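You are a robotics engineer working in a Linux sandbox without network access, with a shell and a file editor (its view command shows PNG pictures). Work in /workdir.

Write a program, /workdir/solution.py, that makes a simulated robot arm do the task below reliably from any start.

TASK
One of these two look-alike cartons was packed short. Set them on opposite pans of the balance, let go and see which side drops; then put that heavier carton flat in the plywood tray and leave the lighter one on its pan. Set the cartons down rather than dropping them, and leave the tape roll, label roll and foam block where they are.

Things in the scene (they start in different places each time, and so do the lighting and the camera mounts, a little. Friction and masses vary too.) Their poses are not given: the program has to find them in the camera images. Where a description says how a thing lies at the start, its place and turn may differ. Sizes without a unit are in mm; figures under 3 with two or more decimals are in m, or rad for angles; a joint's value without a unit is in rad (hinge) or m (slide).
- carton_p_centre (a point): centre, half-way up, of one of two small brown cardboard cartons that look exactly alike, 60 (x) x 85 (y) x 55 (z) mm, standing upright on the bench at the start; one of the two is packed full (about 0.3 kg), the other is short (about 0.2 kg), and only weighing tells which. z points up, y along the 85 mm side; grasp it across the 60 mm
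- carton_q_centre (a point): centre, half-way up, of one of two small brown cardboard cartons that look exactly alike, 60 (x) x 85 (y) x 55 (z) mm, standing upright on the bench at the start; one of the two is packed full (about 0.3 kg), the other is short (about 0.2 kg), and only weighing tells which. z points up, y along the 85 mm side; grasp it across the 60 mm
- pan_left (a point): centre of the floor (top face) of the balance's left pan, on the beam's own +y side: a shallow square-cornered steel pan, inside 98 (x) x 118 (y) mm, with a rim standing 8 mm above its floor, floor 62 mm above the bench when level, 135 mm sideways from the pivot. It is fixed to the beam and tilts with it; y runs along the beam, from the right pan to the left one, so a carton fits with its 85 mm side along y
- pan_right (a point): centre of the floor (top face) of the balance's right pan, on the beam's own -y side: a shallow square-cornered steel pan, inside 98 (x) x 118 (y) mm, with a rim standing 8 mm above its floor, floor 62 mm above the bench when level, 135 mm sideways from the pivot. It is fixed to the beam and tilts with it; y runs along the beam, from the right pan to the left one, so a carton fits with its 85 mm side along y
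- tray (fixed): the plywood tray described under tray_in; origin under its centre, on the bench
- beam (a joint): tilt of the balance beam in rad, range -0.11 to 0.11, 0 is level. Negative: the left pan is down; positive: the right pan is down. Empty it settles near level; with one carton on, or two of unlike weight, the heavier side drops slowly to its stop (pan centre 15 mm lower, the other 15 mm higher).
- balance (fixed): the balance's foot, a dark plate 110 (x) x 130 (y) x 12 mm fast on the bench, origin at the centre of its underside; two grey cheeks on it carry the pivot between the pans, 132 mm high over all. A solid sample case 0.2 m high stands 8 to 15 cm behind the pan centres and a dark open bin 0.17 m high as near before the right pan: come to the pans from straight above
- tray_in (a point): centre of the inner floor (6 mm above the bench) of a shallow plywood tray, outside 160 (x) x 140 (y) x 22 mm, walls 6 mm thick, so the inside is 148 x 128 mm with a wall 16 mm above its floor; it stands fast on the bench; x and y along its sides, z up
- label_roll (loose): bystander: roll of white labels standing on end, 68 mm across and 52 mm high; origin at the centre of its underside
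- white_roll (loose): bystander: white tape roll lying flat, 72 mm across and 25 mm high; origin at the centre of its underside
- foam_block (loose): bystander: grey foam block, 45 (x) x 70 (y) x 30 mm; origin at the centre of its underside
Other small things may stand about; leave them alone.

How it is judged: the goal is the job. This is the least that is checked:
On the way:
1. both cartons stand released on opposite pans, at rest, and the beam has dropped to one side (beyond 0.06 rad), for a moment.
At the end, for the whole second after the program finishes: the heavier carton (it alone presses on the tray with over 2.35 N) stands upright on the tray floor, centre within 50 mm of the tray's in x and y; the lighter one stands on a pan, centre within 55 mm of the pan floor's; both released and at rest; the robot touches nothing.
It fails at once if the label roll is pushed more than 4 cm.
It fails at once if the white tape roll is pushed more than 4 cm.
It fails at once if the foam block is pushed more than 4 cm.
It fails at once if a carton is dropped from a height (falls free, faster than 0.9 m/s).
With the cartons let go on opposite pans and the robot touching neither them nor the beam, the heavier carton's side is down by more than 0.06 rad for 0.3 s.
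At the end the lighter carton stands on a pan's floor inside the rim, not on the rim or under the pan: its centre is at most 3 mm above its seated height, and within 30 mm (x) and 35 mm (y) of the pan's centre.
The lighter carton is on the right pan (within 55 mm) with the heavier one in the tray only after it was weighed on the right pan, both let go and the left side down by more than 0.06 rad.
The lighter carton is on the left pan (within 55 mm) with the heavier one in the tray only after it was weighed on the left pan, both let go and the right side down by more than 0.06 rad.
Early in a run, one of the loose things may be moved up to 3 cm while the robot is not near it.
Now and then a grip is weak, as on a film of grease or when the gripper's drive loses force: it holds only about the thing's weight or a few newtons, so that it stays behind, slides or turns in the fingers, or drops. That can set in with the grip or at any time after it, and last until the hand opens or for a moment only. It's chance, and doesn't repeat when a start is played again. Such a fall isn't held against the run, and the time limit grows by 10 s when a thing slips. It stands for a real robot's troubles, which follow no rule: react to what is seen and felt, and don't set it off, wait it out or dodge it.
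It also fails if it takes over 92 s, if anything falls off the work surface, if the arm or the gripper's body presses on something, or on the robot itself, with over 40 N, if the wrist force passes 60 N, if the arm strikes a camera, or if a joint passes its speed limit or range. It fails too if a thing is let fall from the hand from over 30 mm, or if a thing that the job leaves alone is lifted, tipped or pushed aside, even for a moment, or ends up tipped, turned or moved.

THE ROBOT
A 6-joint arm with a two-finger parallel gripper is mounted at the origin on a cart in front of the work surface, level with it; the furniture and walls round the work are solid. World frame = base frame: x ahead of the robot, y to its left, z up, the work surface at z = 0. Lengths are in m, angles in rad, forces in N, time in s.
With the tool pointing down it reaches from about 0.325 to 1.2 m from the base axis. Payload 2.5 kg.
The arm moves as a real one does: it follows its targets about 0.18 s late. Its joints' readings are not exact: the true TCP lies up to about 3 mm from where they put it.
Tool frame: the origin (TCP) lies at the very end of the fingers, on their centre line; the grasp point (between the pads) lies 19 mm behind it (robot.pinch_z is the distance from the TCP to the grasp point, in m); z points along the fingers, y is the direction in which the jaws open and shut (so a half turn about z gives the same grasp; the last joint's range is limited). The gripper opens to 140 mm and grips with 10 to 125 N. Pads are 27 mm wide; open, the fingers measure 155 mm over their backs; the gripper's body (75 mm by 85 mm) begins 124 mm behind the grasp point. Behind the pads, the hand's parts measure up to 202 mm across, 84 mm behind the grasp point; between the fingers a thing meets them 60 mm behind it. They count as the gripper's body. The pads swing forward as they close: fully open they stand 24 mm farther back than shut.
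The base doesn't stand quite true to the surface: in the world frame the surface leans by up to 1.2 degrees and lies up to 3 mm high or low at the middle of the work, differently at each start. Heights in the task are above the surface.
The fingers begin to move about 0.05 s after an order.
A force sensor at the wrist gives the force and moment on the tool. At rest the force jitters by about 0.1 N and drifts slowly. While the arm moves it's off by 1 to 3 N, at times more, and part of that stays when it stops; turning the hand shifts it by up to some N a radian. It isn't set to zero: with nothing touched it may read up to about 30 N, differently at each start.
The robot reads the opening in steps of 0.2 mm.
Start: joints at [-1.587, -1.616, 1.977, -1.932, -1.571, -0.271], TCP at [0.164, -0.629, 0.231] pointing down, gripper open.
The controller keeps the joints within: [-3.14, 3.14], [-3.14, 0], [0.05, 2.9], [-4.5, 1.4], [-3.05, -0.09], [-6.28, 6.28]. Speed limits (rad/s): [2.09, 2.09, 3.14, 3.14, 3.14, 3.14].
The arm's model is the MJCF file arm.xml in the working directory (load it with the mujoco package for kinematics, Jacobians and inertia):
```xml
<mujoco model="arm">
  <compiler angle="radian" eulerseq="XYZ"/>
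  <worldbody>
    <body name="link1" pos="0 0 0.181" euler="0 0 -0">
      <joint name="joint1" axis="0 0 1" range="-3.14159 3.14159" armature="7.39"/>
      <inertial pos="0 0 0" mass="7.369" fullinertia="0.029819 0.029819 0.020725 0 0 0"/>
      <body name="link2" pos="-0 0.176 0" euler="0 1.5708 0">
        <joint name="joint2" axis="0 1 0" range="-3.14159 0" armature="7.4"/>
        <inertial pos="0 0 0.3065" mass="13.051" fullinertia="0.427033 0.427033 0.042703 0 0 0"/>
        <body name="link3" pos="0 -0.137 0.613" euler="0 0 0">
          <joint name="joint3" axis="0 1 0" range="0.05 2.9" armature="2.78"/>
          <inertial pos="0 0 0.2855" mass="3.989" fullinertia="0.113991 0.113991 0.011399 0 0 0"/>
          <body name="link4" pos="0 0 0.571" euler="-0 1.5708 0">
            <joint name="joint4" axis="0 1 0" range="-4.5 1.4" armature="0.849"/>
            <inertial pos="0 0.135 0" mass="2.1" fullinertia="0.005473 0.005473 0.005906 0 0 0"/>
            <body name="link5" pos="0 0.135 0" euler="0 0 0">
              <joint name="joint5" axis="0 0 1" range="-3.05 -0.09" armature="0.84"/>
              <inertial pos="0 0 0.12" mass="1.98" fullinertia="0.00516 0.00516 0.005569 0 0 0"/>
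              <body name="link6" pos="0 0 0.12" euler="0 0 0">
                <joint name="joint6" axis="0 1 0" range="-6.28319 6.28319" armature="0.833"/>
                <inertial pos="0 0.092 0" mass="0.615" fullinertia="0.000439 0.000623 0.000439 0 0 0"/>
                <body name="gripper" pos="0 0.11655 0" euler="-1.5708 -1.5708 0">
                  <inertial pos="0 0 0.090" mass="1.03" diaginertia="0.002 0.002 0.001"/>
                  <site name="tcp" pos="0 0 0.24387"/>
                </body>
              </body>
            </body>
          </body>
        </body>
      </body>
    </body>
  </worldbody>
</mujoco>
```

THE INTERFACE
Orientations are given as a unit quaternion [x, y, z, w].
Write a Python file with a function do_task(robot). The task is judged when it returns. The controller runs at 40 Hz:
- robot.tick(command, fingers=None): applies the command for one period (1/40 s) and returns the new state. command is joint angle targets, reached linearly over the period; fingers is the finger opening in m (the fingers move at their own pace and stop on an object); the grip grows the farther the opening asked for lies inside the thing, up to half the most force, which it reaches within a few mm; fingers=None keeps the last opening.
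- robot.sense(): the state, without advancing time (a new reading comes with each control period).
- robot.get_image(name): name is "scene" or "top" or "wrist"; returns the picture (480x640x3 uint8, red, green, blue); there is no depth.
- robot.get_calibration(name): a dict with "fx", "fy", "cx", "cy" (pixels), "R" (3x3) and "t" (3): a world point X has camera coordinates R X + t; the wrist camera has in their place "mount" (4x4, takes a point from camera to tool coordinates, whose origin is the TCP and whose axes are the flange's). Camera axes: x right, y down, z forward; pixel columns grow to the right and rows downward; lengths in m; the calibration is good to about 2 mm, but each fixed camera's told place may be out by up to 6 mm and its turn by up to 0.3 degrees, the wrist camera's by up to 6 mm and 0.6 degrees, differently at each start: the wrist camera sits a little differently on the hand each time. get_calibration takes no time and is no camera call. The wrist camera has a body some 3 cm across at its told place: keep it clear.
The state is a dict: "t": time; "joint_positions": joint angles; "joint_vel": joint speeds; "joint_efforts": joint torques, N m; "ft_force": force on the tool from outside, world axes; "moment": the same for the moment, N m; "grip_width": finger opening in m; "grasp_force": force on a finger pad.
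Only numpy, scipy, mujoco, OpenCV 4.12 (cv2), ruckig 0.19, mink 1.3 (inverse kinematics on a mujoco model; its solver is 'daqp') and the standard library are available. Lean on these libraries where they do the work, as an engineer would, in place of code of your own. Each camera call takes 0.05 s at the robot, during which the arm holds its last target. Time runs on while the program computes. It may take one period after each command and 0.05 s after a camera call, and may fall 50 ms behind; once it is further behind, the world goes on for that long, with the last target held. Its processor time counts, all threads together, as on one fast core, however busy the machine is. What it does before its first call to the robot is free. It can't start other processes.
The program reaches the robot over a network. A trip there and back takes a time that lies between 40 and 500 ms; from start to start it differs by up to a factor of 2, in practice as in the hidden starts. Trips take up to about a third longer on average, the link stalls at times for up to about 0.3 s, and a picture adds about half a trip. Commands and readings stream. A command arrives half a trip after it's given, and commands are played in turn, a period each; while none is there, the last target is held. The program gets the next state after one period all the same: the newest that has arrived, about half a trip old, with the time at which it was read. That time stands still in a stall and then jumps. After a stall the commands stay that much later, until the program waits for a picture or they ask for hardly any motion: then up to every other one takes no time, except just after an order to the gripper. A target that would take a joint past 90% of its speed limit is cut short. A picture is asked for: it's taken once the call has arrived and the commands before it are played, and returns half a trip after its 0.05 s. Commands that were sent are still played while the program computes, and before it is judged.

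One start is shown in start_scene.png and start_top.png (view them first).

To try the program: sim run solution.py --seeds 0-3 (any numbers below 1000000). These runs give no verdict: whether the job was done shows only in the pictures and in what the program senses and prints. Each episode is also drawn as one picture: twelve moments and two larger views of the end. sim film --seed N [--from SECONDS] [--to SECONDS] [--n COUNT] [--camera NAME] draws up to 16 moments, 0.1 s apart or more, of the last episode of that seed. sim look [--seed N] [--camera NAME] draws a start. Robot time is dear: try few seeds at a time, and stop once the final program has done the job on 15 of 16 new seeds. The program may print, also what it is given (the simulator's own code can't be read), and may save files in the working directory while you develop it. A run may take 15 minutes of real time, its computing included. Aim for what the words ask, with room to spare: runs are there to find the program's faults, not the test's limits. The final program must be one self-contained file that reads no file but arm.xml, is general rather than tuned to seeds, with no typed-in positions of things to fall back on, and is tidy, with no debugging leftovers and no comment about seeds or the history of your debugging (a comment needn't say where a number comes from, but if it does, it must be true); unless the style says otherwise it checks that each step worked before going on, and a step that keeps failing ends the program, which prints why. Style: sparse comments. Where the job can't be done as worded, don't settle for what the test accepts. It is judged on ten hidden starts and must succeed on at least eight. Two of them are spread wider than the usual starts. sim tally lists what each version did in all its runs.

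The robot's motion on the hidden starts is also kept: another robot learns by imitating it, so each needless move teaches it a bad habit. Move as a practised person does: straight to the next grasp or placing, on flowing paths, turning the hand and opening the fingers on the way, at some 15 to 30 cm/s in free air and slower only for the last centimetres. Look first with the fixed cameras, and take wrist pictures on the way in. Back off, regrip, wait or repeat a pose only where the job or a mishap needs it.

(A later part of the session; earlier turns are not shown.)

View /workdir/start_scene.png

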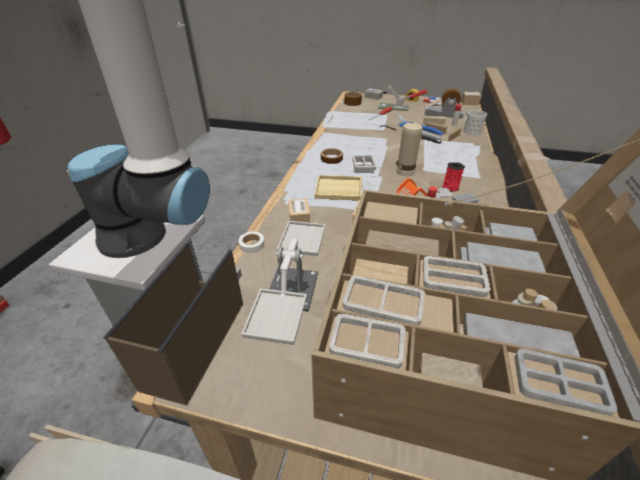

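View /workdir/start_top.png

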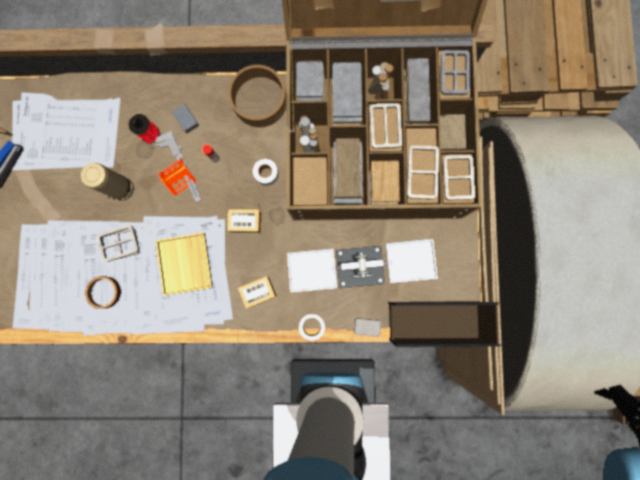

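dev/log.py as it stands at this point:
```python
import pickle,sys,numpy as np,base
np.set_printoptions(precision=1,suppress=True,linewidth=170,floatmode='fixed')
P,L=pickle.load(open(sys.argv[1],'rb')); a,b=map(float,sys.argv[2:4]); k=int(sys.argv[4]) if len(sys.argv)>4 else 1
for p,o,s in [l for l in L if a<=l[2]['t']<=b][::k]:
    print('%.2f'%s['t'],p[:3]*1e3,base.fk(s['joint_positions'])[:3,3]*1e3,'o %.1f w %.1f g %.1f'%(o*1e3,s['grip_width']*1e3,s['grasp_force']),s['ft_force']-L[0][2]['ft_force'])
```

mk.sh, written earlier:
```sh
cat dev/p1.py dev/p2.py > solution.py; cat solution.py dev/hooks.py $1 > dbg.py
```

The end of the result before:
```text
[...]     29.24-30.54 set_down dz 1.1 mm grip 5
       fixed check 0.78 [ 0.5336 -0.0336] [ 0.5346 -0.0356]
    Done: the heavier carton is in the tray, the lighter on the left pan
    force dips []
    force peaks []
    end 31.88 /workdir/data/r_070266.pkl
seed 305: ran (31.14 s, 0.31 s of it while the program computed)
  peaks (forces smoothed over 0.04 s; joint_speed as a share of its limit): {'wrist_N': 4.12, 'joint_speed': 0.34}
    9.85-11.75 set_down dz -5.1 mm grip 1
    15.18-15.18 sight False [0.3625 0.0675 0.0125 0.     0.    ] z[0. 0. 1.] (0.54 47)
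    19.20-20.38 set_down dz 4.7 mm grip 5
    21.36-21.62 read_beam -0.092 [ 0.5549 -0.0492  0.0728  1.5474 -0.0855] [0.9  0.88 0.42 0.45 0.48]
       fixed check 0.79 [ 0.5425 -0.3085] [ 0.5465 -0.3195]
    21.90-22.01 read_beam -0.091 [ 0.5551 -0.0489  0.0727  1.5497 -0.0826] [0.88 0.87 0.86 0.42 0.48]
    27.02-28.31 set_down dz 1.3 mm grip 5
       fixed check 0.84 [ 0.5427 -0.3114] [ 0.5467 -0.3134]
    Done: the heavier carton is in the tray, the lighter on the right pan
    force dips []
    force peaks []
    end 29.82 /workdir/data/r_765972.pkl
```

```bash
cd /workdir; sed -n '/^seed 305: ran/,/end /p' o.txt; python dev/log.py data/r_765972.pkl 10.2 12.0 2; sim tally | tail -3
```

```text
seed 305: ran (31.14 s, 0.31 s of it while the program computed)
  peaks (forces smoothed over 0.04 s; joint_speed as a share of its limit): {'wrist_N': 4.12, 'joint_speed': 0.34}
  printed:
    0.23-4.39 travel [ 0.598   0.2     0.1188 -1.0472  0.    ]
    4.72-4.72 sight True [ 0.5968  0.1948  0.0274 -0.9411 -0.0022] z[ 0. -0.  1.] (0.86 75)
    6.03-6.47 grip True 0.0587 39
    6.47-9.57 travel [ 0.5455 -0.3085  0.1328 -1.5962  0.    ]
    9.85-9.85 sight_load [ 0.0002 -0.0003  0.008   0.0038 -0.0225] (0.85 74)
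    9.85-9.85 sight_balance [ 0.5494 -0.182  -0.0028  1.5498  0.0002] (0.75 32)
    9.85-11.75 set_down dz -5.1 mm grip 1
    11.93-14.87 travel [ 0.3705  0.2255  0.1188 -1.8326  0.    ]
    15.18-15.18 sight True [0.3829 0.2114 0.0271 1.3431 0.0013] z[-0. -0.  1.] (0.82 71)
    15.18-15.18 sight False [0.3625 0.0675 0.0125 0.     0.    ] z[0. 0. 1.] (0.54 47)
    16.51-16.97 grip True 0.0587 39
    16.97-18.89 travel [ 0.5523 -0.0444  0.1399 -1.5918 -0.11  ]
    19.20-19.20 sight_load [ 0.0009 -0.      0.0076  3.1414  0.0237] (0.87 75)
    19.20-19.20 sight_balance [ 0.5514 -0.1807 -0.0079  1.5448  0.1103] (0.58 35)
    19.20-20.38 set_down dz 4.7 mm grip 5
    20.56-21.36 travel [ 0.5549 -0.0438  0.1718 -1.5965  0.    ]
    21.36-21.62 read_beam -0.092 [ 0.5549 -0.0492  0.0728  1.5474 -0.0855] [0.9  0.88 0.42 0.45 0.48]
       fixed check 0.79 [ 0.5425 -0.3085] [ 0.5465 -0.3195]
    21.90-22.01 read_beam -0.091 [ 0.5551 -0.0489  0.0727  1.5497 -0.0826] [0.88 0.87 0.86 0.42 0.48]
    23.39-23.88 grip True 0.0583 52
    23.88-26.68 travel [ 0.5071  0.4053  0.0768 -1.4978 -0.    ]
    27.02-27.02 sight_load [ 0.0001  0.      0.0048 -3.1407 -0.0013] (0.86 74)
    27.02-28.31 set_down dz 1.3 mm grip 5
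    28.49-29.24 travel [ 0.5071  0.4059  0.1103 -1.4914  0.    ]
    29.71-29.71 sight True [0.5071 0.4057 0.0413 1.6531 0.0017] z[ 0. -0.  1.] (0.80 69)
       fixed check 0.84 [ 0.5427 -0.3114] [ 0.5467 -0.3134]
    Done: the heavier carton is in the tray, the lighter on the right pan
    force dips []
    force peaks []
    end 29.82 /workdir/data/r_765972.pkl
10.20 [ 546.5 -311.3  105.9] [ 545.8 -309.0  127.1] o 48.0 w 58.1 g 63.1 [ 0.0 -0.0 -0.8]
10.25 [ 546.7 -311.8  100.2] [ 546.0 -309.4  123.1] o 48.0 w 58.1 g 63.1 [-0.7  0.2 -0.9]
10.30 [ 546.9 -312.2   95.5] [ 546.1 -309.9  118.3] o 48.0 w 58.1 g 63.1 [-0.5 -0.0 -1.5]
10.35 [ 547.0 -312.4   91.6] [ 546.3 -310.4  113.0] o 48.0 w 58.1 g 63.1 [ 0.1  0.3 -1.7]
10.40 [ 547.0 -312.5   88.5] [ 546.4 -310.9  107.8] o 48.0 w 58.1 g 63.1 [ 0.6 -0.1 -1.5]
10.44 [ 547.0 -312.5   86.0] [ 546.5 -311.3  103.6] o 48.0 w 58.1 g 63.1 [ 0.3  0.5 -1.9]
10.49 [ 547.0 -312.5   83.5] [ 546.6 -311.7   99.0] o 48.0 w 58.1 g 63.1 [ 0.1 -0.2 -2.0]
10.55 [ 547.0 -312.5   81.0] [ 546.7 -312.0   94.5] o 48.0 w 58.1 g 63.1 [ 0.1  0.1 -2.1]
10.60 [ 547.0 -312.5   78.5] [ 546.7 -312.1   91.0] o 48.0 w 58.1 g 63.1 [ 0.3 -0.0 -1.4]
10.64 [ 547.0 -312.5   76.0] [ 546.8 -312.2   88.3] o 48.0 w 58.1 g 63.1 [-0.5 -0.0 -1.5]
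10.69 [ 547.0 -312.5   73.6] [ 546.8 -312.3   85.4] o 59.8 w 58.1 g 63.1 [-0.5  0.2 -2.2]
10.75 [ 547.0 -312.5   71.6] [ 546.8 -312.3   82.2] o 59.8 w 58.1 g 63.1 [-0.3 -0.3 -2.1]
10.80 [ 547.0 -312.5   70.3] [ 546.9 -312.3   79.6] o 59.8 w 59.7 g 12.6 [ 0.6 -0.4 -1.5]
10.84 [ 547.0 -312.5   69.5] [ 546.9 -312.3   77.5] o 59.8 w 59.9 g 9.2 [ 0.1  0.4 -1.2]
10.89 [ 547.0 -312.5   68.7] [ 546.8 -312.3   75.3] o 60.0 w 59.9 g 9.0 [-0.4  0.6 -1.9]
10.94 [ 547.0 -312.5   67.9] [ 546.8 -312.3   73.4] o 60.0 w 59.9 g 9.0 [-0.7  0.5 -2.0]
10.99 [ 547.0 -312.5   67.1] [ 546.8 -312.3   71.9] o 60.0 w 59.9 g 6.9 [-0.5  0.5 -1.7]
11.04 [ 547.0 -312.5   66.3] [ 546.8 -312.3   70.6] o 60.0 w 59.9 g 6.4 [-0.4  0.4 -1.2]
11.09 [ 547.0 -312.5   65.5] [ 546.8 -312.3   69.5] o 60.0 w 59.9 g 6.4 [-0.2  0.1 -1.4]
11.14 [ 547.0 -312.5   64.7] [ 546.9 -312.3   68.5] o 60.0 w 59.9 g 6.4 [ 0.2 -0.2 -1.5]
11.19 [ 547.0 -312.5   63.9] [ 546.9 -312.3   67.6] o 60.0 w 59.9 g 6.4 [ 0.3 -0.1 -1.3]
11.25 [ 547.0 -312.5   63.1] [ 546.9 -312.3   66.5] o 60.0 w 60.2 g 5.6 [ 0.3  0.1 -1.2]
11.30 [ 547.0 -312.5   62.3] [ 546.9 -312.3   65.7] o 60.0 w 60.2 g 5.6 [ 0.2 -0.2 -1.6]
11.35 [ 547.0 -312.5   61.5] [ 546.9 -312.3   64.9] o 60.0 w 60.2 g 5.6 [-0.1  0.1 -1.8]
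11.39 [ 547.0 -312.5   60.7] [ 546.9 -312.3   64.2] o 60.0 w 60.2 g 5.6 [-0.1 -0.0 -1.8]
11.44 [ 547.0 -312.5   59.9] [ 546.9 -312.4   63.4] o 60.0 w 60.2 g 5.3 [-0.5  0.2 -1.8]
11.50 [ 547.0 -312.5   59.1] [ 546.9 -312.3   62.4] o 60.0 w 60.2 g 5.2 [ 0.1  0.1 -1.3]
11.54 [ 547.0 -312.5   58.3] [ 546.9 -312.3   61.8] o 60.0 w 60.2 g 5.2 [-0.0  0.1 -1.3]
11.59 [ 547.0 -312.5   57.5] [ 546.9 -312.4   61.0] o 60.0 w 60.2 g 5.2 [ 0.2 -0.3 -1.5]
11.65 [ 547.0 -312.5   56.7] [ 546.9 -312.4   60.0] o 60.0 w 60.2 g 5.1 [ 0.2 -0.6 -0.7]
11.69 [ 547.0 -312.5   55.9] [ 546.9 -312.4   59.4] o 60.0 w 60.2 g 1.0 [ 0.3 -0.5 -1.4]
11.75 [ 547.0 -312.5   59.9] [ 547.0 -312.5   58.6] o 60.0 w 60.2 g 0.8 [-0.8 -0.2  1.4]
11.79 [ 547.0 -312.5   59.9] [ 547.0 -312.5   58.0] o 80.0 w 60.2 g 0.7 [-0.8 -0.2  1.2]
11.85 [ 547.0 -312.5   59.9] [ 547.0 -312.4   57.8] o 80.0 w 61.0 g 0.0 [-0.2  0.1 -0.2]
11.90 [ 547.0 -312.5   59.9] [ 546.9 -312.4   58.2] o 80.0 w 72.1 g 0.0 [-0.2 -0.1  0.5]
11.94 [ 547.0 -312.5   59.9] [ 547.0 -312.4   58.6] o 80.0 w 79.3 g 0.0 [ 0.1 -0.0  0.3]
11.99 [ 547.0 -312.5   60.3] [ 547.0 -312.5   59.1] o 80.0 w 79.9 g 0.0 [0.1 0.1 0.4]
version 14, dbg.py: 2 runs, on seeds 300-301; peak wrist force 16 N, highest fall 1 mm, largest shift of a thing to be left alone 0 mm
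version 15, dbg.py: 4 runs, on seeds 302-305; peak wrist force 17 N, highest fall 1 mm, largest shift of a thing to be left alone 0 mm
The program as it stands hasn't run.
```

```bash
cd /workdir; cat dev/tip.py
```

```text


# ---- test: leave a carton badly, as after a fall, then let the program recover
import os
CASES = {}
_work = Job.work
def work(self):
    if not hasattr(self, 'did'):
        self.did = True
        arm, c = self.arm, self.cartons[0]; self.current = c
        case = CASES_BY_SUM[int(PICS[0][0].sum()) % len(CASES_BY_SUM)] if CASE is None else CASE
        print('CASE', case)
        g = self.approach(c); base = pose_of(c.T)
        if case in ('sideA', 'sideB', 'end'):
            yaw = base[3] + (0 if case == 'end' else np.pi / 2)
            yaw = min((arm.heading(yaw), arm.heading(yaw + np.pi)), key=lambda a: np.sin(a))
            w = .06 if case == 'end' else .085
            lean = -.7 if case == 'sideB' else .78
            pose = backed(np.r_[base[:3], yaw, lean], -.008 - pad_setback(w))
            g = Grasp(0, pose, w, w + .024, ROLL, np.zeros(3))
            self.travel(backed(pose, .1), c, g.opening); self.take(c, g)
            pitch = lean - np.sign(lean) * np.pi / 2
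            T = frame(yaw=yaw, pitch=pitch) @ self.load
            p = np.r_[base[:2] - T[:2, 3], self.bench_z + level(T)[1][2] - T[2, 3], yaw, pitch]
            self.travel(shifted(p, z=.035), c); arm.set_down(p); self.let_go(c, g.opening)
            self.travel(np.r_[base[:2] + (.02, -.03), .17, yaw + .5, 0], c)
        else:
            self.take(c, g)
            place, off = {'rimx': (RIGHT, (.035, 0)), 'rimy': (RIGHT, (0, .032)), 'wall': ('tray', (.0, .055))}[case]
            p = self.placing_pose(place); p[:2] += off[::-1]; p[2] += .022 if place == 'tray' else .012
            self.travel(shifted(p, z=.03), c); arm.move(Leg(p, EASE)); arm.settle(); self.let_go(c, .08)
            self.travel(shifted(p, z=.1), c)
        c.T = None; self.expect_beam()
        raise Mishap('staged')
    return _work(self)
Job.work = work
```

```bash
cd /workdir; python - <<'EOF'
s=open('dev/tip.py').read()
s=s.replace("""        else:
            self.take(c, g)
""","""        elif case == 'far':
            self.travel(np.r_[base[:2] + (-.03, -.15), .15, arm.pose[3] + 1, 0], c)
        else:
            self.take(c, g)
""")
open('dev/tip.py','w').write(s)
EOF
for cs in far:12 wall:13; do (cat dev/tip.py; echo "CASE='${cs%:*}'") > dev/case.py; sh dev/mk.sh dev/case.py; cp dbg.py dbg_${cs%:*}.py; sim run dbg_${cs%:*}.py --seeds ${cs#*:}; done; sh dev/mk.sh
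```

```text
seed 12: ran (36.26 s, 0.75 s of it while the program computed)
  peaks (forces smoothed over 0.04 s; joint_speed as a share of its limit): {'wrist_N': 22.73, 'joint_speed': 0.66}
  printed:
    CASE far
    0.22-4.21 travel [ 0.387   0.224   0.1188 -2.618   0.    ]
    4.50-4.50 sight True [ 0.3866  0.2189  0.024  -2.6753 -0.0019] z[-0. -0.  1.] (0.84 73)
    4.50-4.50 sight True [ 0.5537  0.1819  0.0267 -1.7633  0.0002] z[-0.  0.  1.] (0.91 21)
    4.50-4.50 sight True [0.3748 0.0825 0.0113 0.     0.0002] z[-0.  0.  1.] (0.97 27)
    4.50-5.92 travel [ 0.3566  0.0689  0.15   -1.618   0.    ]
    Mishap: staged
    5.95-6.47 travel [ 0.3566  0.0689  0.175  -1.618   0.    ]
    6.47-6.71 find False
    6.71-7.72 travel [ 0.3566  0.0689  0.26   -1.618   0.    ]
    7.72-8.05 find True [ 0.389   0.2195  0.0241 -2.6803  0.    ] up [0. 0. 1.]
    8.05-9.73 travel [ 0.389   0.2195  0.1154 -2.6803  0.    ]
    10.05-10.05 sight True [ 0.387   0.219   0.0231 -2.6784 -0.0021] z[-0. -0.  1.] (0.88 76)
    10.05-10.05 sight True [0.3747 0.0823 0.0111 0.     0.0005] z[-0.  0.  1.] (0.60 52)
    11.36-11.81 grip True 0.0587 38
    11.81-15.23 travel [ 0.5693 -0.2452  0.1328 -1.3618  0.    ]
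    15.61-15.61 sight_load [ 0.0007 -0.0002  0.0078  0.0021 -0.0235] (0.86 67)
    15.61-15.61 sight_balance [ 0.5446 -0.1197  0.0038  1.7811 -0.0006] (0.65 22)
    15.61-17.17 set_down dz 0.0 mm grip 6
    17.33-19.69 travel [ 0.5537  0.1819  0.118  -1.7633  0.0002]
    20.01-20.01 sight_balance [ 0.5422 -0.1167  0.0028  1.7818  0.1099] (0.90 22)
    20.01-20.01 sight True [ 0.5524  0.1849  0.0265 -1.7481 -0.0013] z[-0. -0.  1.] (0.90 78)
    21.27-21.75 grip True 0.0585 43
    21.75-23.23 travel [ 0.5133  0.018   0.1506 -1.3598 -0.11  ]
    23.55-23.55 sight_load [ 0.0011 -0.0002  0.0074  0.0017 -0.001 ] (0.86 67)
    23.55-23.55 sight_balance [ 0.5437 -0.1193  0.0024  1.785   0.1097] (0.74 35)
    23.55-25.12 set_down dz -2.1 mm grip 5
    25.30-26.12 travel [ 0.5146  0.0146  0.1753 -1.3583  0.    ]
    26.12-26.36 read_beam -0.109 [ 0.5166  0.0087  0.0755 -1.355   0.11  ] [0.89 0.88 0.47 0.48 0.47]
       fixed check 0.67 [ 0.572  -0.2537] [ 0.573  -0.2527]
    26.63-26.75 read_beam -0.108 [ 0.5166  0.0091  0.0752 -1.3562  0.1071] [0.89 0.88 0.62 0.41 0.38]
    28.12-28.60 grip True 0.0587 42
    28.60-31.27 travel [ 0.5005  0.4215  0.0768 -1.3622 -0.    ]
    31.65-31.65 sight_load [ 0.0003 -0.0002  0.0071 -0.0004  0.0079] (0.85 65)
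    31.65-33.28 set_down dz -0.2 mm grip 8
    33.61-34.36 travel [ 0.4991  0.4244  0.1011 -1.365   0.    ]
    34.82-34.82 sight True [ 0.4991  0.4244  0.032  -1.3673 -0.0008] z[-0. -0.  1.] (0.89 77)
       fixed check 0.85 [ 0.574  -0.2552] [ 0.572  -0.2482]
    Done: the heavier carton is in the tray, the lighter on the right pan
    force dips []
    force peaks [(33.5, 23)]
    end 34.94 /workdir/data/r_552902.pkl
seed 12 drawn, picture: /workdir/pics/film_39_12.png
1 run
seed 13: ran (42.17 s, 0.62 s of it while the program computed)
  peaks (forces smoothed over 0.04 s; joint_speed as a share of its limit): {'wrist_N': 16.07, 'joint_speed': 0.46}
  printed:
    CASE wall
    0.21-0.21 plan_grasp cost 0.56 [ 0.6606  0.199   0.0188 -0.5236  0.    ] open 0.084 slide [0. 0. 0.] place
    0.21-4.44 travel [ 0.6606  0.199   0.1188 -0.5236  0.    ]
    4.73-4.73 sight True [ 0.6832  0.1708  0.0272  2.6446 -0.0001] z[-0.  0.  1.] (0.92 62)
    4.73-4.73 sight True [ 0.7974  0.1993  0.0242  0.     -0.0002] z[0. 0. 1.] (0.98 27)
    4.73-4.73 plan_grasp cost 9.36 [ 0.6714  0.1772  0.0187 -0.497   0.3501] open 0.084 slide [-0.0208  0.012   0.    ] draw
    6.24-6.69 grip True 0.0589 40
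    6.69-8.39 travel [ 0.5824  0.4306  0.0789 -0.1989  0.35  ]
    9.52-10.62 travel [ 0.5824  0.4306  0.1489 -0.1989  0.35  ]
    Mishap: staged
    10.64-11.92 travel [ 0.5824  0.4306  0.175  -0.1989  0.    ]
    11.92-12.16 find True [ 0.5764  0.4317  0.0425 -0.216  -0.0785] up [ 0.08 -0.    1.  ]
    12.16-13.21 travel [ 0.5834  0.4302  0.1335 -0.216  -0.0785]
    13.50-13.50 sight False [ 0.5764  0.4317  0.0425 -0.216  -0.0785] z[ 0.08 -0.    1.  ] (0.61 53)
    Mishap: the carton is not where it was
    13.53-14.25 travel [ 0.5834  0.4302  0.175  -0.216   0.    ]
    14.25-14.42 find True [ 0.5875  0.4295  0.0461  2.918  -0.2366] up [-0.23  0.05  0.97]
    14.42-15.39 travel [ 0.5666  0.4343  0.1348 -0.2236  0.2366]
    15.65-15.65 sight True [ 0.5872  0.4298  0.0453  2.9215 -0.2301] z[-0.22  0.05  0.97] (0.90 78)
    16.91-17.36 grip True 0.0587 39
    17.36-20.93 travel [ 0.5468 -0.225   0.1328 -1.6211 -0.    ]
    21.20-21.20 sight_load [-0.0004  0.0003  0.0079 -3.1416 -0.0098] (0.83 72)
    21.20-21.20 sight_balance [ 0.5517 -0.0948  0.002   1.5211 -0.0004] (0.63 29)
    21.20-23.27 set_down dz -3.7 mm grip 7
    23.70-26.00 travel [ 0.4631  0.1603  0.1298 -2.0944  0.    ]
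    26.57-26.57 sight_balance [ 0.5511 -0.092   0.0013  1.5211  0.1106] (0.73 46)
    26.57-26.57 sight True [ 0.4622  0.161   0.0288 -2.1799 -0.0004] z[-0. -0.  1.] (0.94 82)
    27.85-28.30 grip True 0.0585 32
    28.30-29.70 travel [ 0.5578  0.0444  0.1601 -1.6205 -0.11  ]
    30.02-30.02 sight_load [ 0.0002 -0.     -0.0038  0.001   0.0031] (0.85 73)
    30.02-30.02 sight_balance [ 0.5523 -0.0937  0.      1.5223  0.11  ] (0.72 42)
    30.02-31.49 set_down dz -0.1 mm grip 5
    31.66-32.49 travel [ 0.5589  0.0432  0.175  -1.6203  0.    ]
    32.49-32.67 read_beam -0.102 [ 0.5583  0.0367  0.0762 -1.6211  0.1025] [0.91 0.91 0.89 0.42 0.39]
       fixed check 0.72 [ 0.5439 -0.2267] [ 0.5449 -0.2317]
    33.01-33.12 read_beam -0.101 [ 0.5584  0.0372  0.0758 -1.6211  0.0987] [0.9  0.9  0.88 0.47 0.46]
    34.48-34.93 grip True 0.0587 38
    34.93-37.51 travel [ 0.5393  0.4231  0.0768 -1.7697 -0.    ]
    37.83-37.83 sight_load [-0.0003  0.0001  0.0062 -0.0008  0.01  ] (0.87 69)
    37.83-39.23 set_down dz -0.1 mm grip 7
    39.55-40.30 travel [ 0.5374  0.4235  0.1077 -1.7651  0.    ]
    40.74-40.74 sight True [ 0.5372  0.4229  0.0389 -1.7637 -0.0012] z[-0. -0.  1.] (0.90 78)
       fixed check 0.83 [ 0.5442 -0.2271] [ 0.5452 -0.2261]
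    Done: the heavier carton is in the tray, the lighter on the right pan
    force dips []
    force peaks [(23.6, 16), (39.2, 15)]
    end 40.85 /workdir/data/r_519084.pkl
seed 13 drawn, picture: /workdir/pics/film_40_13.png
1 run
```

```bash
cd /workdir; md5sum solution.py; sim run solution.py --seeds 310-313
```

```text
58c81d2bbcd41d799b46ff80ebf4275b  solution.py
seed 310: ran (32.22 s, 0.17 s of it while the program computed)
  peaks (forces smoothed over 0.04 s; joint_speed as a share of its limit): {'wrist_N': 11.39, 'joint_speed': 0.61}
  printed:
    Done: the heavier carton is in the tray, the lighter on the left pan
seed 311: ran (30.17 s, 0.12 s of it while the program computed)
  peaks (forces smoothed over 0.04 s; joint_speed as a share of its limit): {'wrist_N': 11.72, 'joint_speed': 0.34}
  printed:
    Done: the heavier carton is in the tray, the lighter on the right pan
seed 312: ran (29.08 s, 0.13 s of it while the program computed)
  peaks (forces smoothed over 0.04 s; joint_speed as a share of its limit): {'wrist_N': 9.4, 'joint_speed': 0.61}
  printed:
    Done: the heavier carton is in the tray, the lighter on the right pan
seed 313: ran (33.07 s, 0.16 s of it while the program computed)
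  peaks (forces smoothed over 0.04 s; joint_speed as a share of its limit): {'wrist_N': 20.02, 'joint_speed': 0.65}
  printed:
    Done: the heavier carton is in the tray, the lighter on the left pan
seed 310 drawn, picture: /workdir/pics/film_44_310.png
seed 311 drawn, picture: /workdir/pics/film_44_311.png
seed 312 drawn, picture: /workdir/pics/film_44_312.png
seed 313 drawn, picture: /workdir/pics/film_44_313.png
4 run
```

```bash
cd /workdir; sim run solution.py --seeds 314-319
```

View /workdir/pics/film_44_313.png

```text
seed 314: ran (29.75 s, 0.12 s of it while the program computed)
  peaks (forces smoothed over 0.04 s; joint_speed as a share of its limit): {'wrist_N': 13.59, 'joint_speed': 0.32}
  printed:
    Done: the heavier carton is in the tray, the lighter on the right pan
seed 315: ran (32.81 s, 0.18 s of it while the program computed)
  peaks (forces smoothed over 0.04 s; joint_speed as a share of its limit): {'wrist_N': 12.52, 'joint_speed': 0.33}
  printed:
    Done: the heavier carton is in the tray, the lighter on the left pan
seed 316: ran (32.52 s, 0.11 s of it while the program computed)
  peaks (forces smoothed over 0.04 s; joint_speed as a share of its limit): {'wrist_N': 13.86, 'joint_speed': 0.5}
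  printed:
    Done: the heavier carton is in the tray, the lighter on the right pan
seed 317: ran (32.49 s, 0.1 s of it while the program computed)
  peaks (forces smoothed over 0.04 s; joint_speed as a share of its limit): {'wrist_N': 12.2, 'joint_speed': 0.31}
  printed:
    Done: the heavier carton is in the tray, the lighter on the right pan
seed 318: ran (33.87 s, 0.1 s of it while the program computed)
  peaks (forces smoothed over 0.04 s; joint_speed as a share of its limit): {'wrist_N': 14.04, 'joint_speed': 0.37}
  printed:
    Done: the heavier carton is in the tray, the lighter on the left pan
seed 319: ran (35.29 s, 0.32 s of it while the program computed)
  peaks (forces smoothed over 0.04 s; joint_speed as a share of its limit): {'wrist_N': 13.62, 'joint_speed': 0.58}
  printed:
    Mishap: the carton slipped out of the fingers
    Done: the heavier carton is in the tray, the lighter on the right pan
seed 314 drawn, picture: /workdir/pics/film_50_314.png
seed 315 drawn, picture: /workdir/pics/film_50_315.png
seed 316 drawn, picture: /workdir/pics/film_50_316.png
seed 317 drawn, picture: /workdir/pics/film_50_317.png
seed 318 drawn, picture: /workdir/pics/film_50_318.png
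seed 319 drawn, picture: /workdir/pics/film_50_319.png
6 run
```

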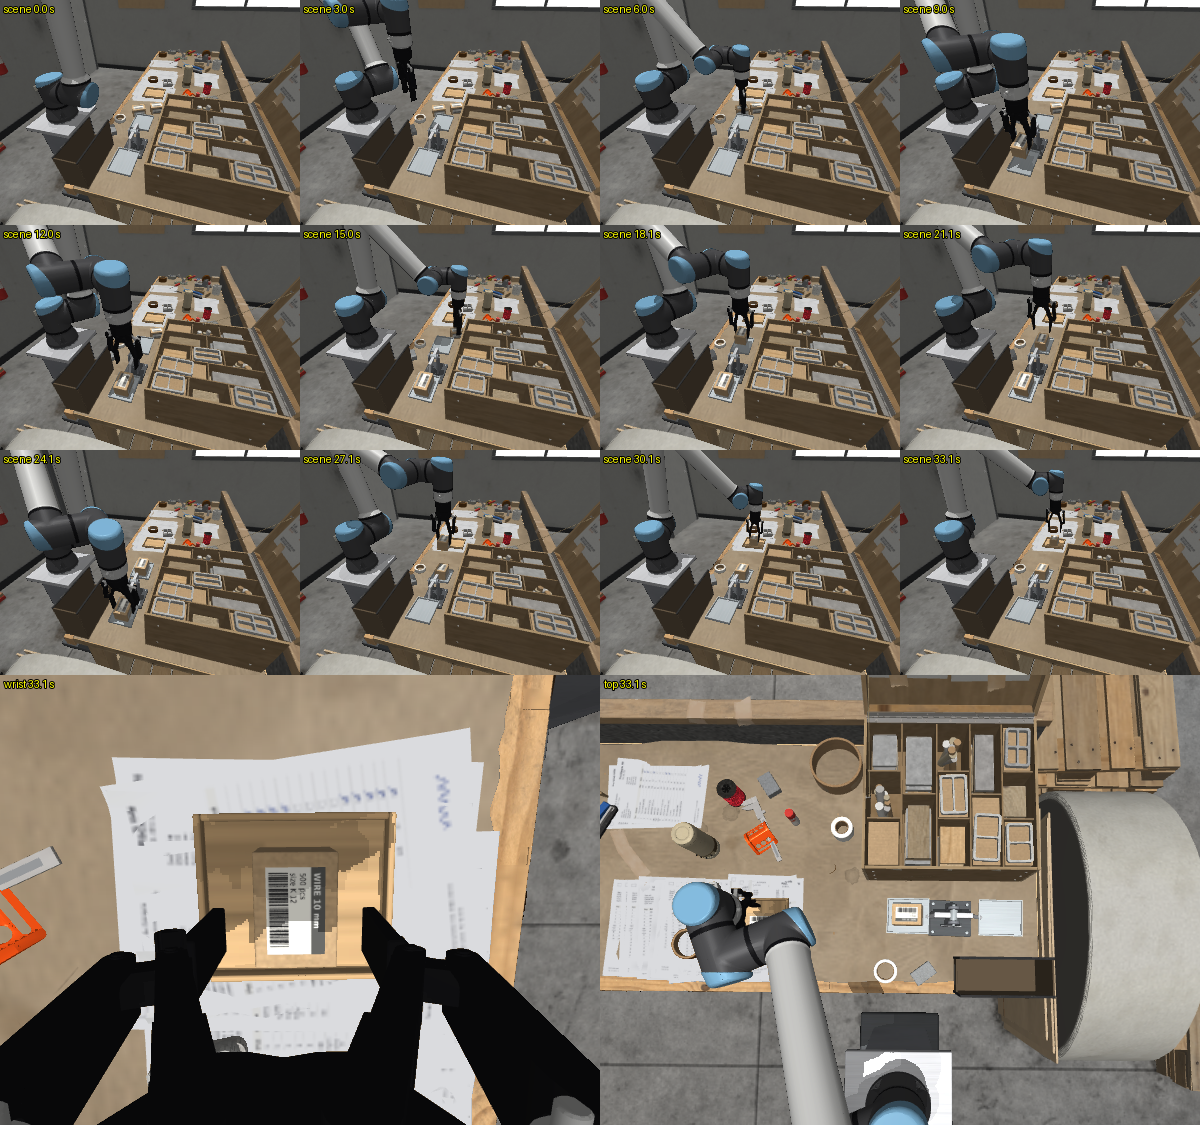

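View /workdir/pics/film_50_319.png

```bash
cd /workdir; sim run solution.py --seeds 320-325; sim tally | tail -3
```

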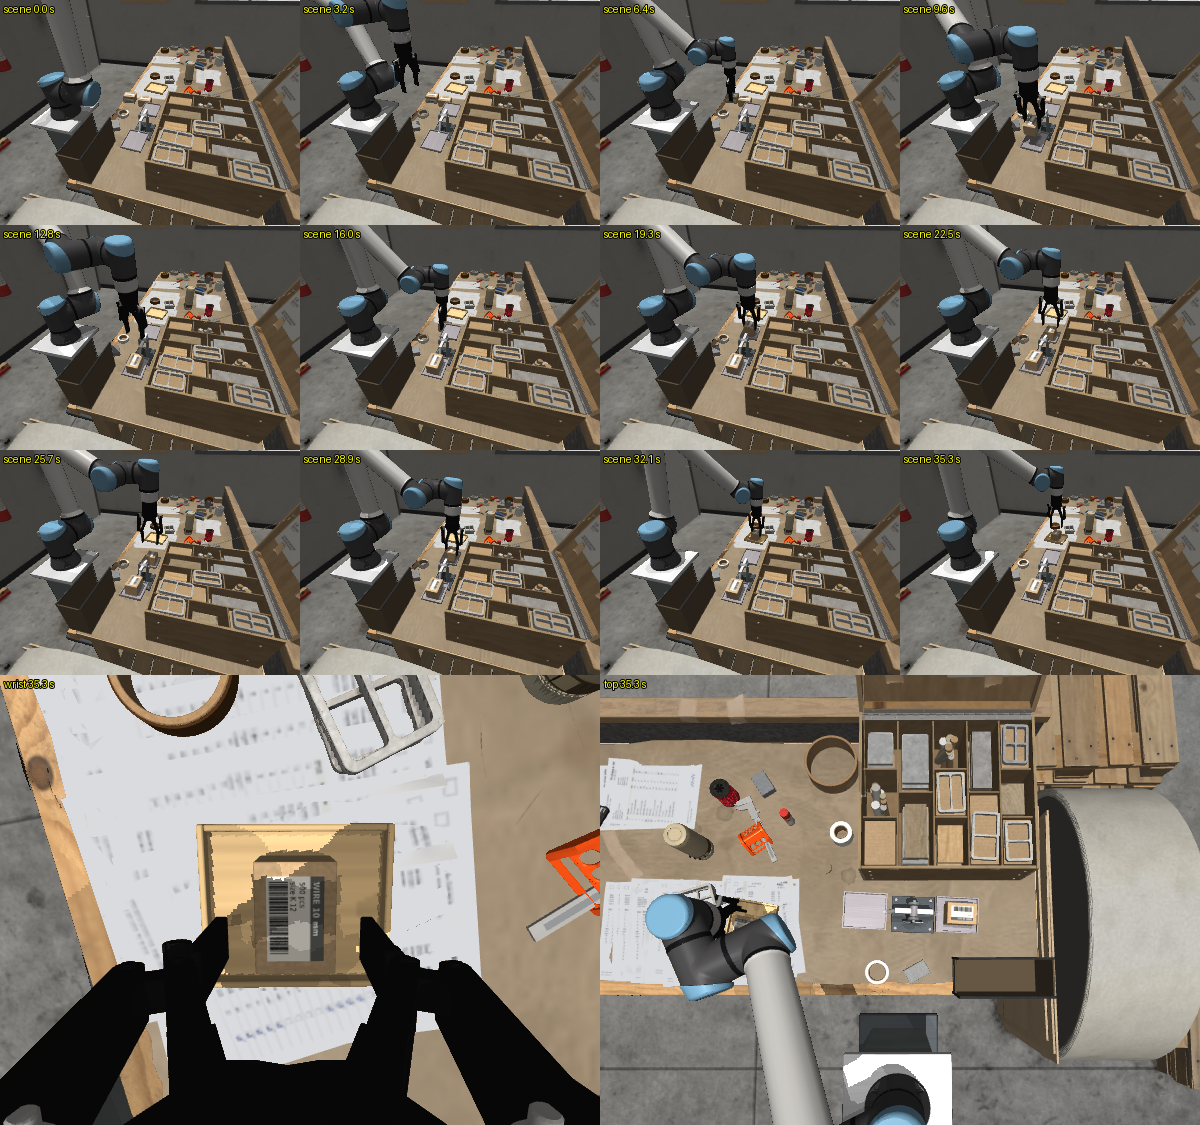

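```text
seed 320: ran (31.45 s, 0.12 s of it while the program computed)
  peaks (forces smoothed over 0.04 s; joint_speed as a share of its limit): {'wrist_N': 12.3, 'joint_speed': 0.32}
  printed:
    Done: the heavier carton is in the tray, the lighter on the right pan
seed 321: ran (30.11 s, 0.18 s of it while the program computed)
  peaks (forces smoothed over 0.04 s; joint_speed as a share of its limit): {'wrist_N': 15.36, 'joint_speed': 0.63}
  printed:
    Done: the heavier carton is in the tray, the lighter on the right pan
seed 322: ran (33.68 s, 0.14 s of it while the program computed)
  peaks (forces smoothed over 0.04 s; joint_speed as a share of its limit): {'wrist_N': 10.38, 'joint_speed': 0.62}
  printed:
    Done: the heavier carton is in the tray, the lighter on the left pan
seed 323: ran (31.09 s, 0.12 s of it while the program computed)
  peaks (forces smoothed over 0.04 s; joint_speed as a share of its limit): {'wrist_N': 11.17, 'joint_speed': 0.58}
  printed:
    Done: the heavier carton is in the tray, the lighter on the right pan
seed 324: ran (53.63 s, 2.51 s of it while the program computed)
  peaks (forces smoothed over 0.04 s; joint_speed as a share of its limit): {'wrist_N': 3.18, 'joint_speed': 0.53}
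  printed:
    Mishap: the carton slipped out of the fingers
    Mishap: the grip did not take
    Mishap: the grip did not take
    Mishap: the grip did not take
    Mishap: the grip did not take
    Mishap: the carton is not where it was
    Stopped: too many mishaps
seed 325: ran (31.53 s, 0.1 s of it while the program computed)
  peaks (forces smoothed over 0.04 s; joint_speed as a share of its limit): {'wrist_N': 14.66, 'joint_speed': 0.38}
  printed:
    Done: the heavier carton is in the tray, the lighter on the right pan
seed 320 drawn, picture: /workdir/pics/film_56_320.png
seed 321 drawn, picture: /workdir/pics/film_56_321.png
seed 322 drawn, picture: /workdir/pics/film_56_322.png
seed 323 drawn, picture: /workdir/pics/film_56_323.png
seed 324 drawn, picture: /workdir/pics/film_56_324.png
seed 325 drawn, picture: /workdir/pics/film_56_325.png
6 run
version 16, dbg_far.py: 1 runs, on seeds 12; peak wrist force 23 N, highest fall 1 mm, largest shift of a thing to be left alone 0 mm
version 17, dbg_wall.py: 1 runs, on seeds 13; peak wrist force 16 N, highest fall 1 mm, largest shift of a thing to be left alone 0 mm
version 18, solution.py as it stands: 16 runs, on seeds 310-325; peak wrist force 20 N, highest fall 1 mm, largest shift of a thing to be left alone 0 mm
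```

View /workdir/pics/film_56_324.png

```bash
cd /workdir; sim film --seed 324 --from 4 --to 19 --n 16 --camera wrist
```

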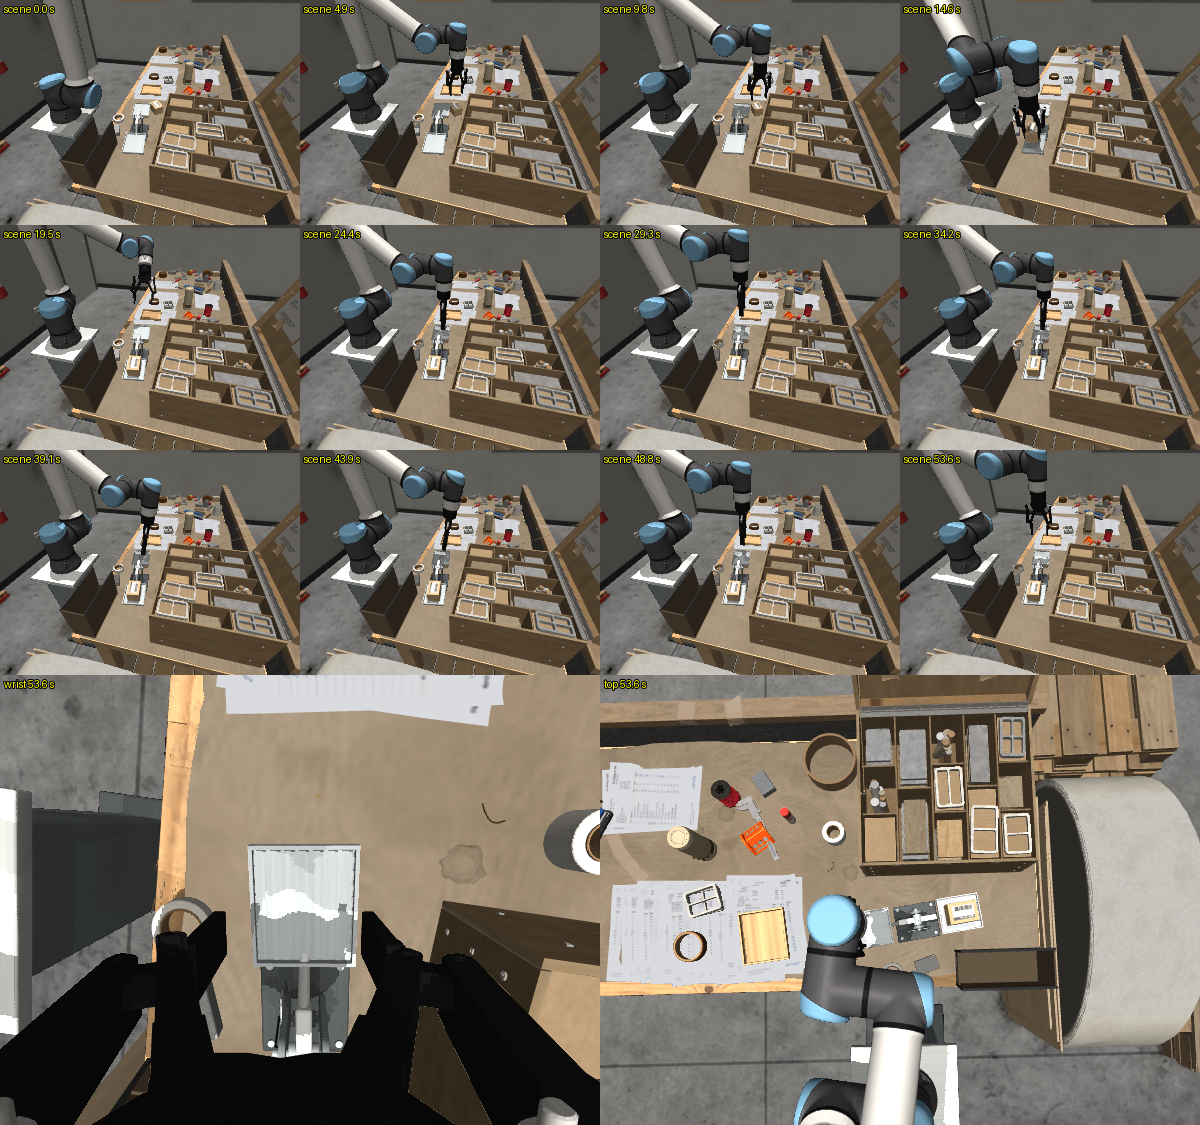

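```text
picture: /workdir/pics/part_0_324.png
```

```bash
cd /workdir; sim run dbg.py --seeds 324
```

```text
seed 324: ran (61.63 s, 2.67 s of it while the program computed)
  peaks (forces smoothed over 0.04 s; joint_speed as a share of its limit): {'wrist_N': 3.18, 'joint_speed': 0.54}
  printed:
    0.23-0.23 plan_grasp cost 0.91 [ 0.573   0.1981  0.0188 -1.0472  0.    ] open 0.084 slide [0. 0. 0.] place
    0.23-0.23 plan_grasp cost 0.91 [ 0.573   0.1981  0.0188 -1.0472  0.    ] open 0.084 slide [0. 0. 0.] place
    0.23-4.28 travel [ 0.573   0.1981  0.1188 -1.0472  0.    ]
    4.61-4.61 sight_balance [ 0.5208 -0.0502  0.0008  1.7182  0.0003] (0.70 46)
    4.61-4.61 sight True [0.5793 0.1557 0.0302 2.2261 0.0003] z[ 0. -0.  1.] (0.97 63)
    4.61-4.61 plan_grasp cost 2.33 [ 0.5976  0.1319  0.0215 -0.9155 -0.0003] open 0.072 slide [0.0113 0.0113 0.    ] place
    6.17-6.54 grip True 0.0587 42
    6.54-9.39 travel [ 0.5451 -0.2134  0.1337 -1.4234  0.    ]
    9.70-9.70 sight_load [-0.0285  0.0007  0.0073  3.1389 -0.0145] (0.89 55)
    9.70-9.70 sight_balance [ 0.5216 -0.0514 -0.0001  1.717   0.0001] (0.92 24)
    9.70-11.18 set_down dz 1.9 mm grip 5
    11.38-13.62 travel [ 0.4871  0.1827  0.1422 -1.4246  0.7   ]
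    13.98-13.98 sight_balance [ 0.5203 -0.0504  0.0007  1.7123  0.1107] (0.57 69)
    13.62-13.98 find False
    13.98-15.43 travel [ 0.4838  0.2051  0.26   -1.4246  0.    ]
    15.43-15.74 find True [0.497  0.1213 0.1121 0.1401 0.0165] up [ 0.01  0.03 -1.  ]
    15.74-17.57 travel [0.4955 0.1211 0.2034 0.1401 0.0165]
    17.88-17.88 sight True [ 0.5079  0.1158  0.1118  0.1541 -0.0187] z[-0.02  0.03 -1.  ] (0.74 36)
    19.23-20.43 grip False 0.0480 0
    20.98-22.18 grip False 0.0480 0
    Mishap: the grip did not take
    22.43-23.16 travel [0.5078 0.1158 0.175  0.1541 0.    ]
    23.16-23.47 find True [ 0.5016  0.115   0.1238  1.971  -1.4444] up [-0.99 -0.15  0.03]
    23.47-25.67 travel [0.5035 0.1021 0.2299 1.713  0.1222]
    25.98-25.98 sight True [ 0.4857  0.1128  0.1235 -0.6517  1.5052] z[ 0.14 -0.99 -0.05] (0.64 32)
    25.98-25.98 sight False [0.367  0.0279 0.0125 0.     0.    ] z[0. 0. 1.] (0.64 32)
    25.98-25.98 plan_grasp cost -9.00 [0.4845 0.1214 0.1156 1.7129 0.8268] open 0.084 slide [0. 0. 0.] roll
    25.98-27.06 travel [0.4949 0.0485 0.1833 1.7129 0.8268]
    27.37-27.37 sight False [ 0.4857  0.1128  0.1235 -0.6517  1.5052] z[ 0.14 -0.99 -0.05] (0.16 18)
    Mishap: the carton is not where it was
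    27.39-28.89 travel [0.4949 0.0485 0.1833 1.7129 0.    ]
    28.89-29.17 find True [0.4997 0.1153 0.1115 0.148  0.0136] up [-0.    0.11 -0.99]
    29.17-31.09 travel [0.4985 0.1151 0.2028 0.148  0.0136]
    31.40-31.40 sight True [ 0.5088  0.1112  0.1169 -2.9969  0.0261] z[-0.04  0.09 -1.  ] (0.73 36)
    31.40-31.40 plan_grasp cost -8.46 [0.501  0.1101 0.1084 3.2863 0.5761] open 0.084 slide [0. 0. 0.] roll
    31.40-34.12 travel [0.5549 0.118  0.1922 3.2863 0.5761]
    34.43-34.43 sight False [ 0.5088  0.1112  0.1169 -2.9969  0.0261] z[-0.04  0.09 -1.  ] (0.53 34)
    Mishap: the carton is not where it was
    34.51-35.98 travel [0.5549 0.118  0.1922 3.2863 0.    ]
    35.98-36.29 find True [0.4996 0.1174 0.1091 0.1462 0.0036] up [-0.01  0.11 -0.99]
    36.29-37.38 travel [ 0.4993  0.1174  0.2005  3.2878 -0.0036]
    37.69-37.69 sight True [ 0.4861  0.1159  0.1115 -2.9991 -0.0231] z[-0.01 -0.09  1.  ] (0.43 50)
    37.69-37.69 sight True [0.3652 0.0286 0.0096 0.     0.0003] z[-0. -0.  1.] (0.94 26)
    39.02-40.22 grip False 0.0480 0
    40.77-41.97 grip False 0.0480 0
    Mishap: the grip did not take
    42.22-42.94 travel [0.4862 0.1159 0.175  3.2841 0.    ]
    42.94-43.27 find True [0.475  0.1017 0.1074 1.7149 0.092 ] up [ 0.06  0.1  -0.99]
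    43.27-45.37 travel [0.4762 0.0934 0.1983 1.7149 0.092 ]
    45.67-45.67 sight True [0.4864 0.098  0.1105 1.7141 0.0444] z[0.99 0.14 0.08] (0.65 32)
    45.67-45.67 sight False [0.3652 0.0286 0.0096 0.     0.0003] z[-0. -0.  1.] (0.65 32)
    47.03-48.23 grip False 0.0431 0
    48.78-49.98 grip False 0.0431 0
    Mishap: the grip did not take
    50.26-50.98 travel [0.4864 0.0981 0.175  1.7141 0.    ]
    50.98-51.28 find True [ 0.4977  0.1179  0.112   0.1438 -0.0268] up [-0.03  0.03 -1.  ]
    51.28-53.46 travel [ 0.5001  0.1183  0.2033  0.1438 -0.0268]
    53.89-53.89 sight True [ 0.5083  0.1165  0.1087 -2.9928  0.0607] z[-0.07  0.03 -1.  ] (0.77 38)
    55.24-56.44 grip False 0.0480 0
    56.99-58.19 grip False 0.0480 0
    Mishap: the grip did not take
    58.64-59.39 travel [0.5081 0.1164 0.175  0.1488 0.    ]
    59.39-59.92 find True [ 0.5222  0.1183  0.1241 -1.0169  1.3883] up [ 0.15 -0.97 -0.17]
    Stopped: too many mishaps
    force dips [(6.84, 44)]
    force peaks []
    end 59.92 /workdir/data/r_043069.pkl
seed 324 drawn, picture: /workdir/pics/film_57_324.png
1 run
```

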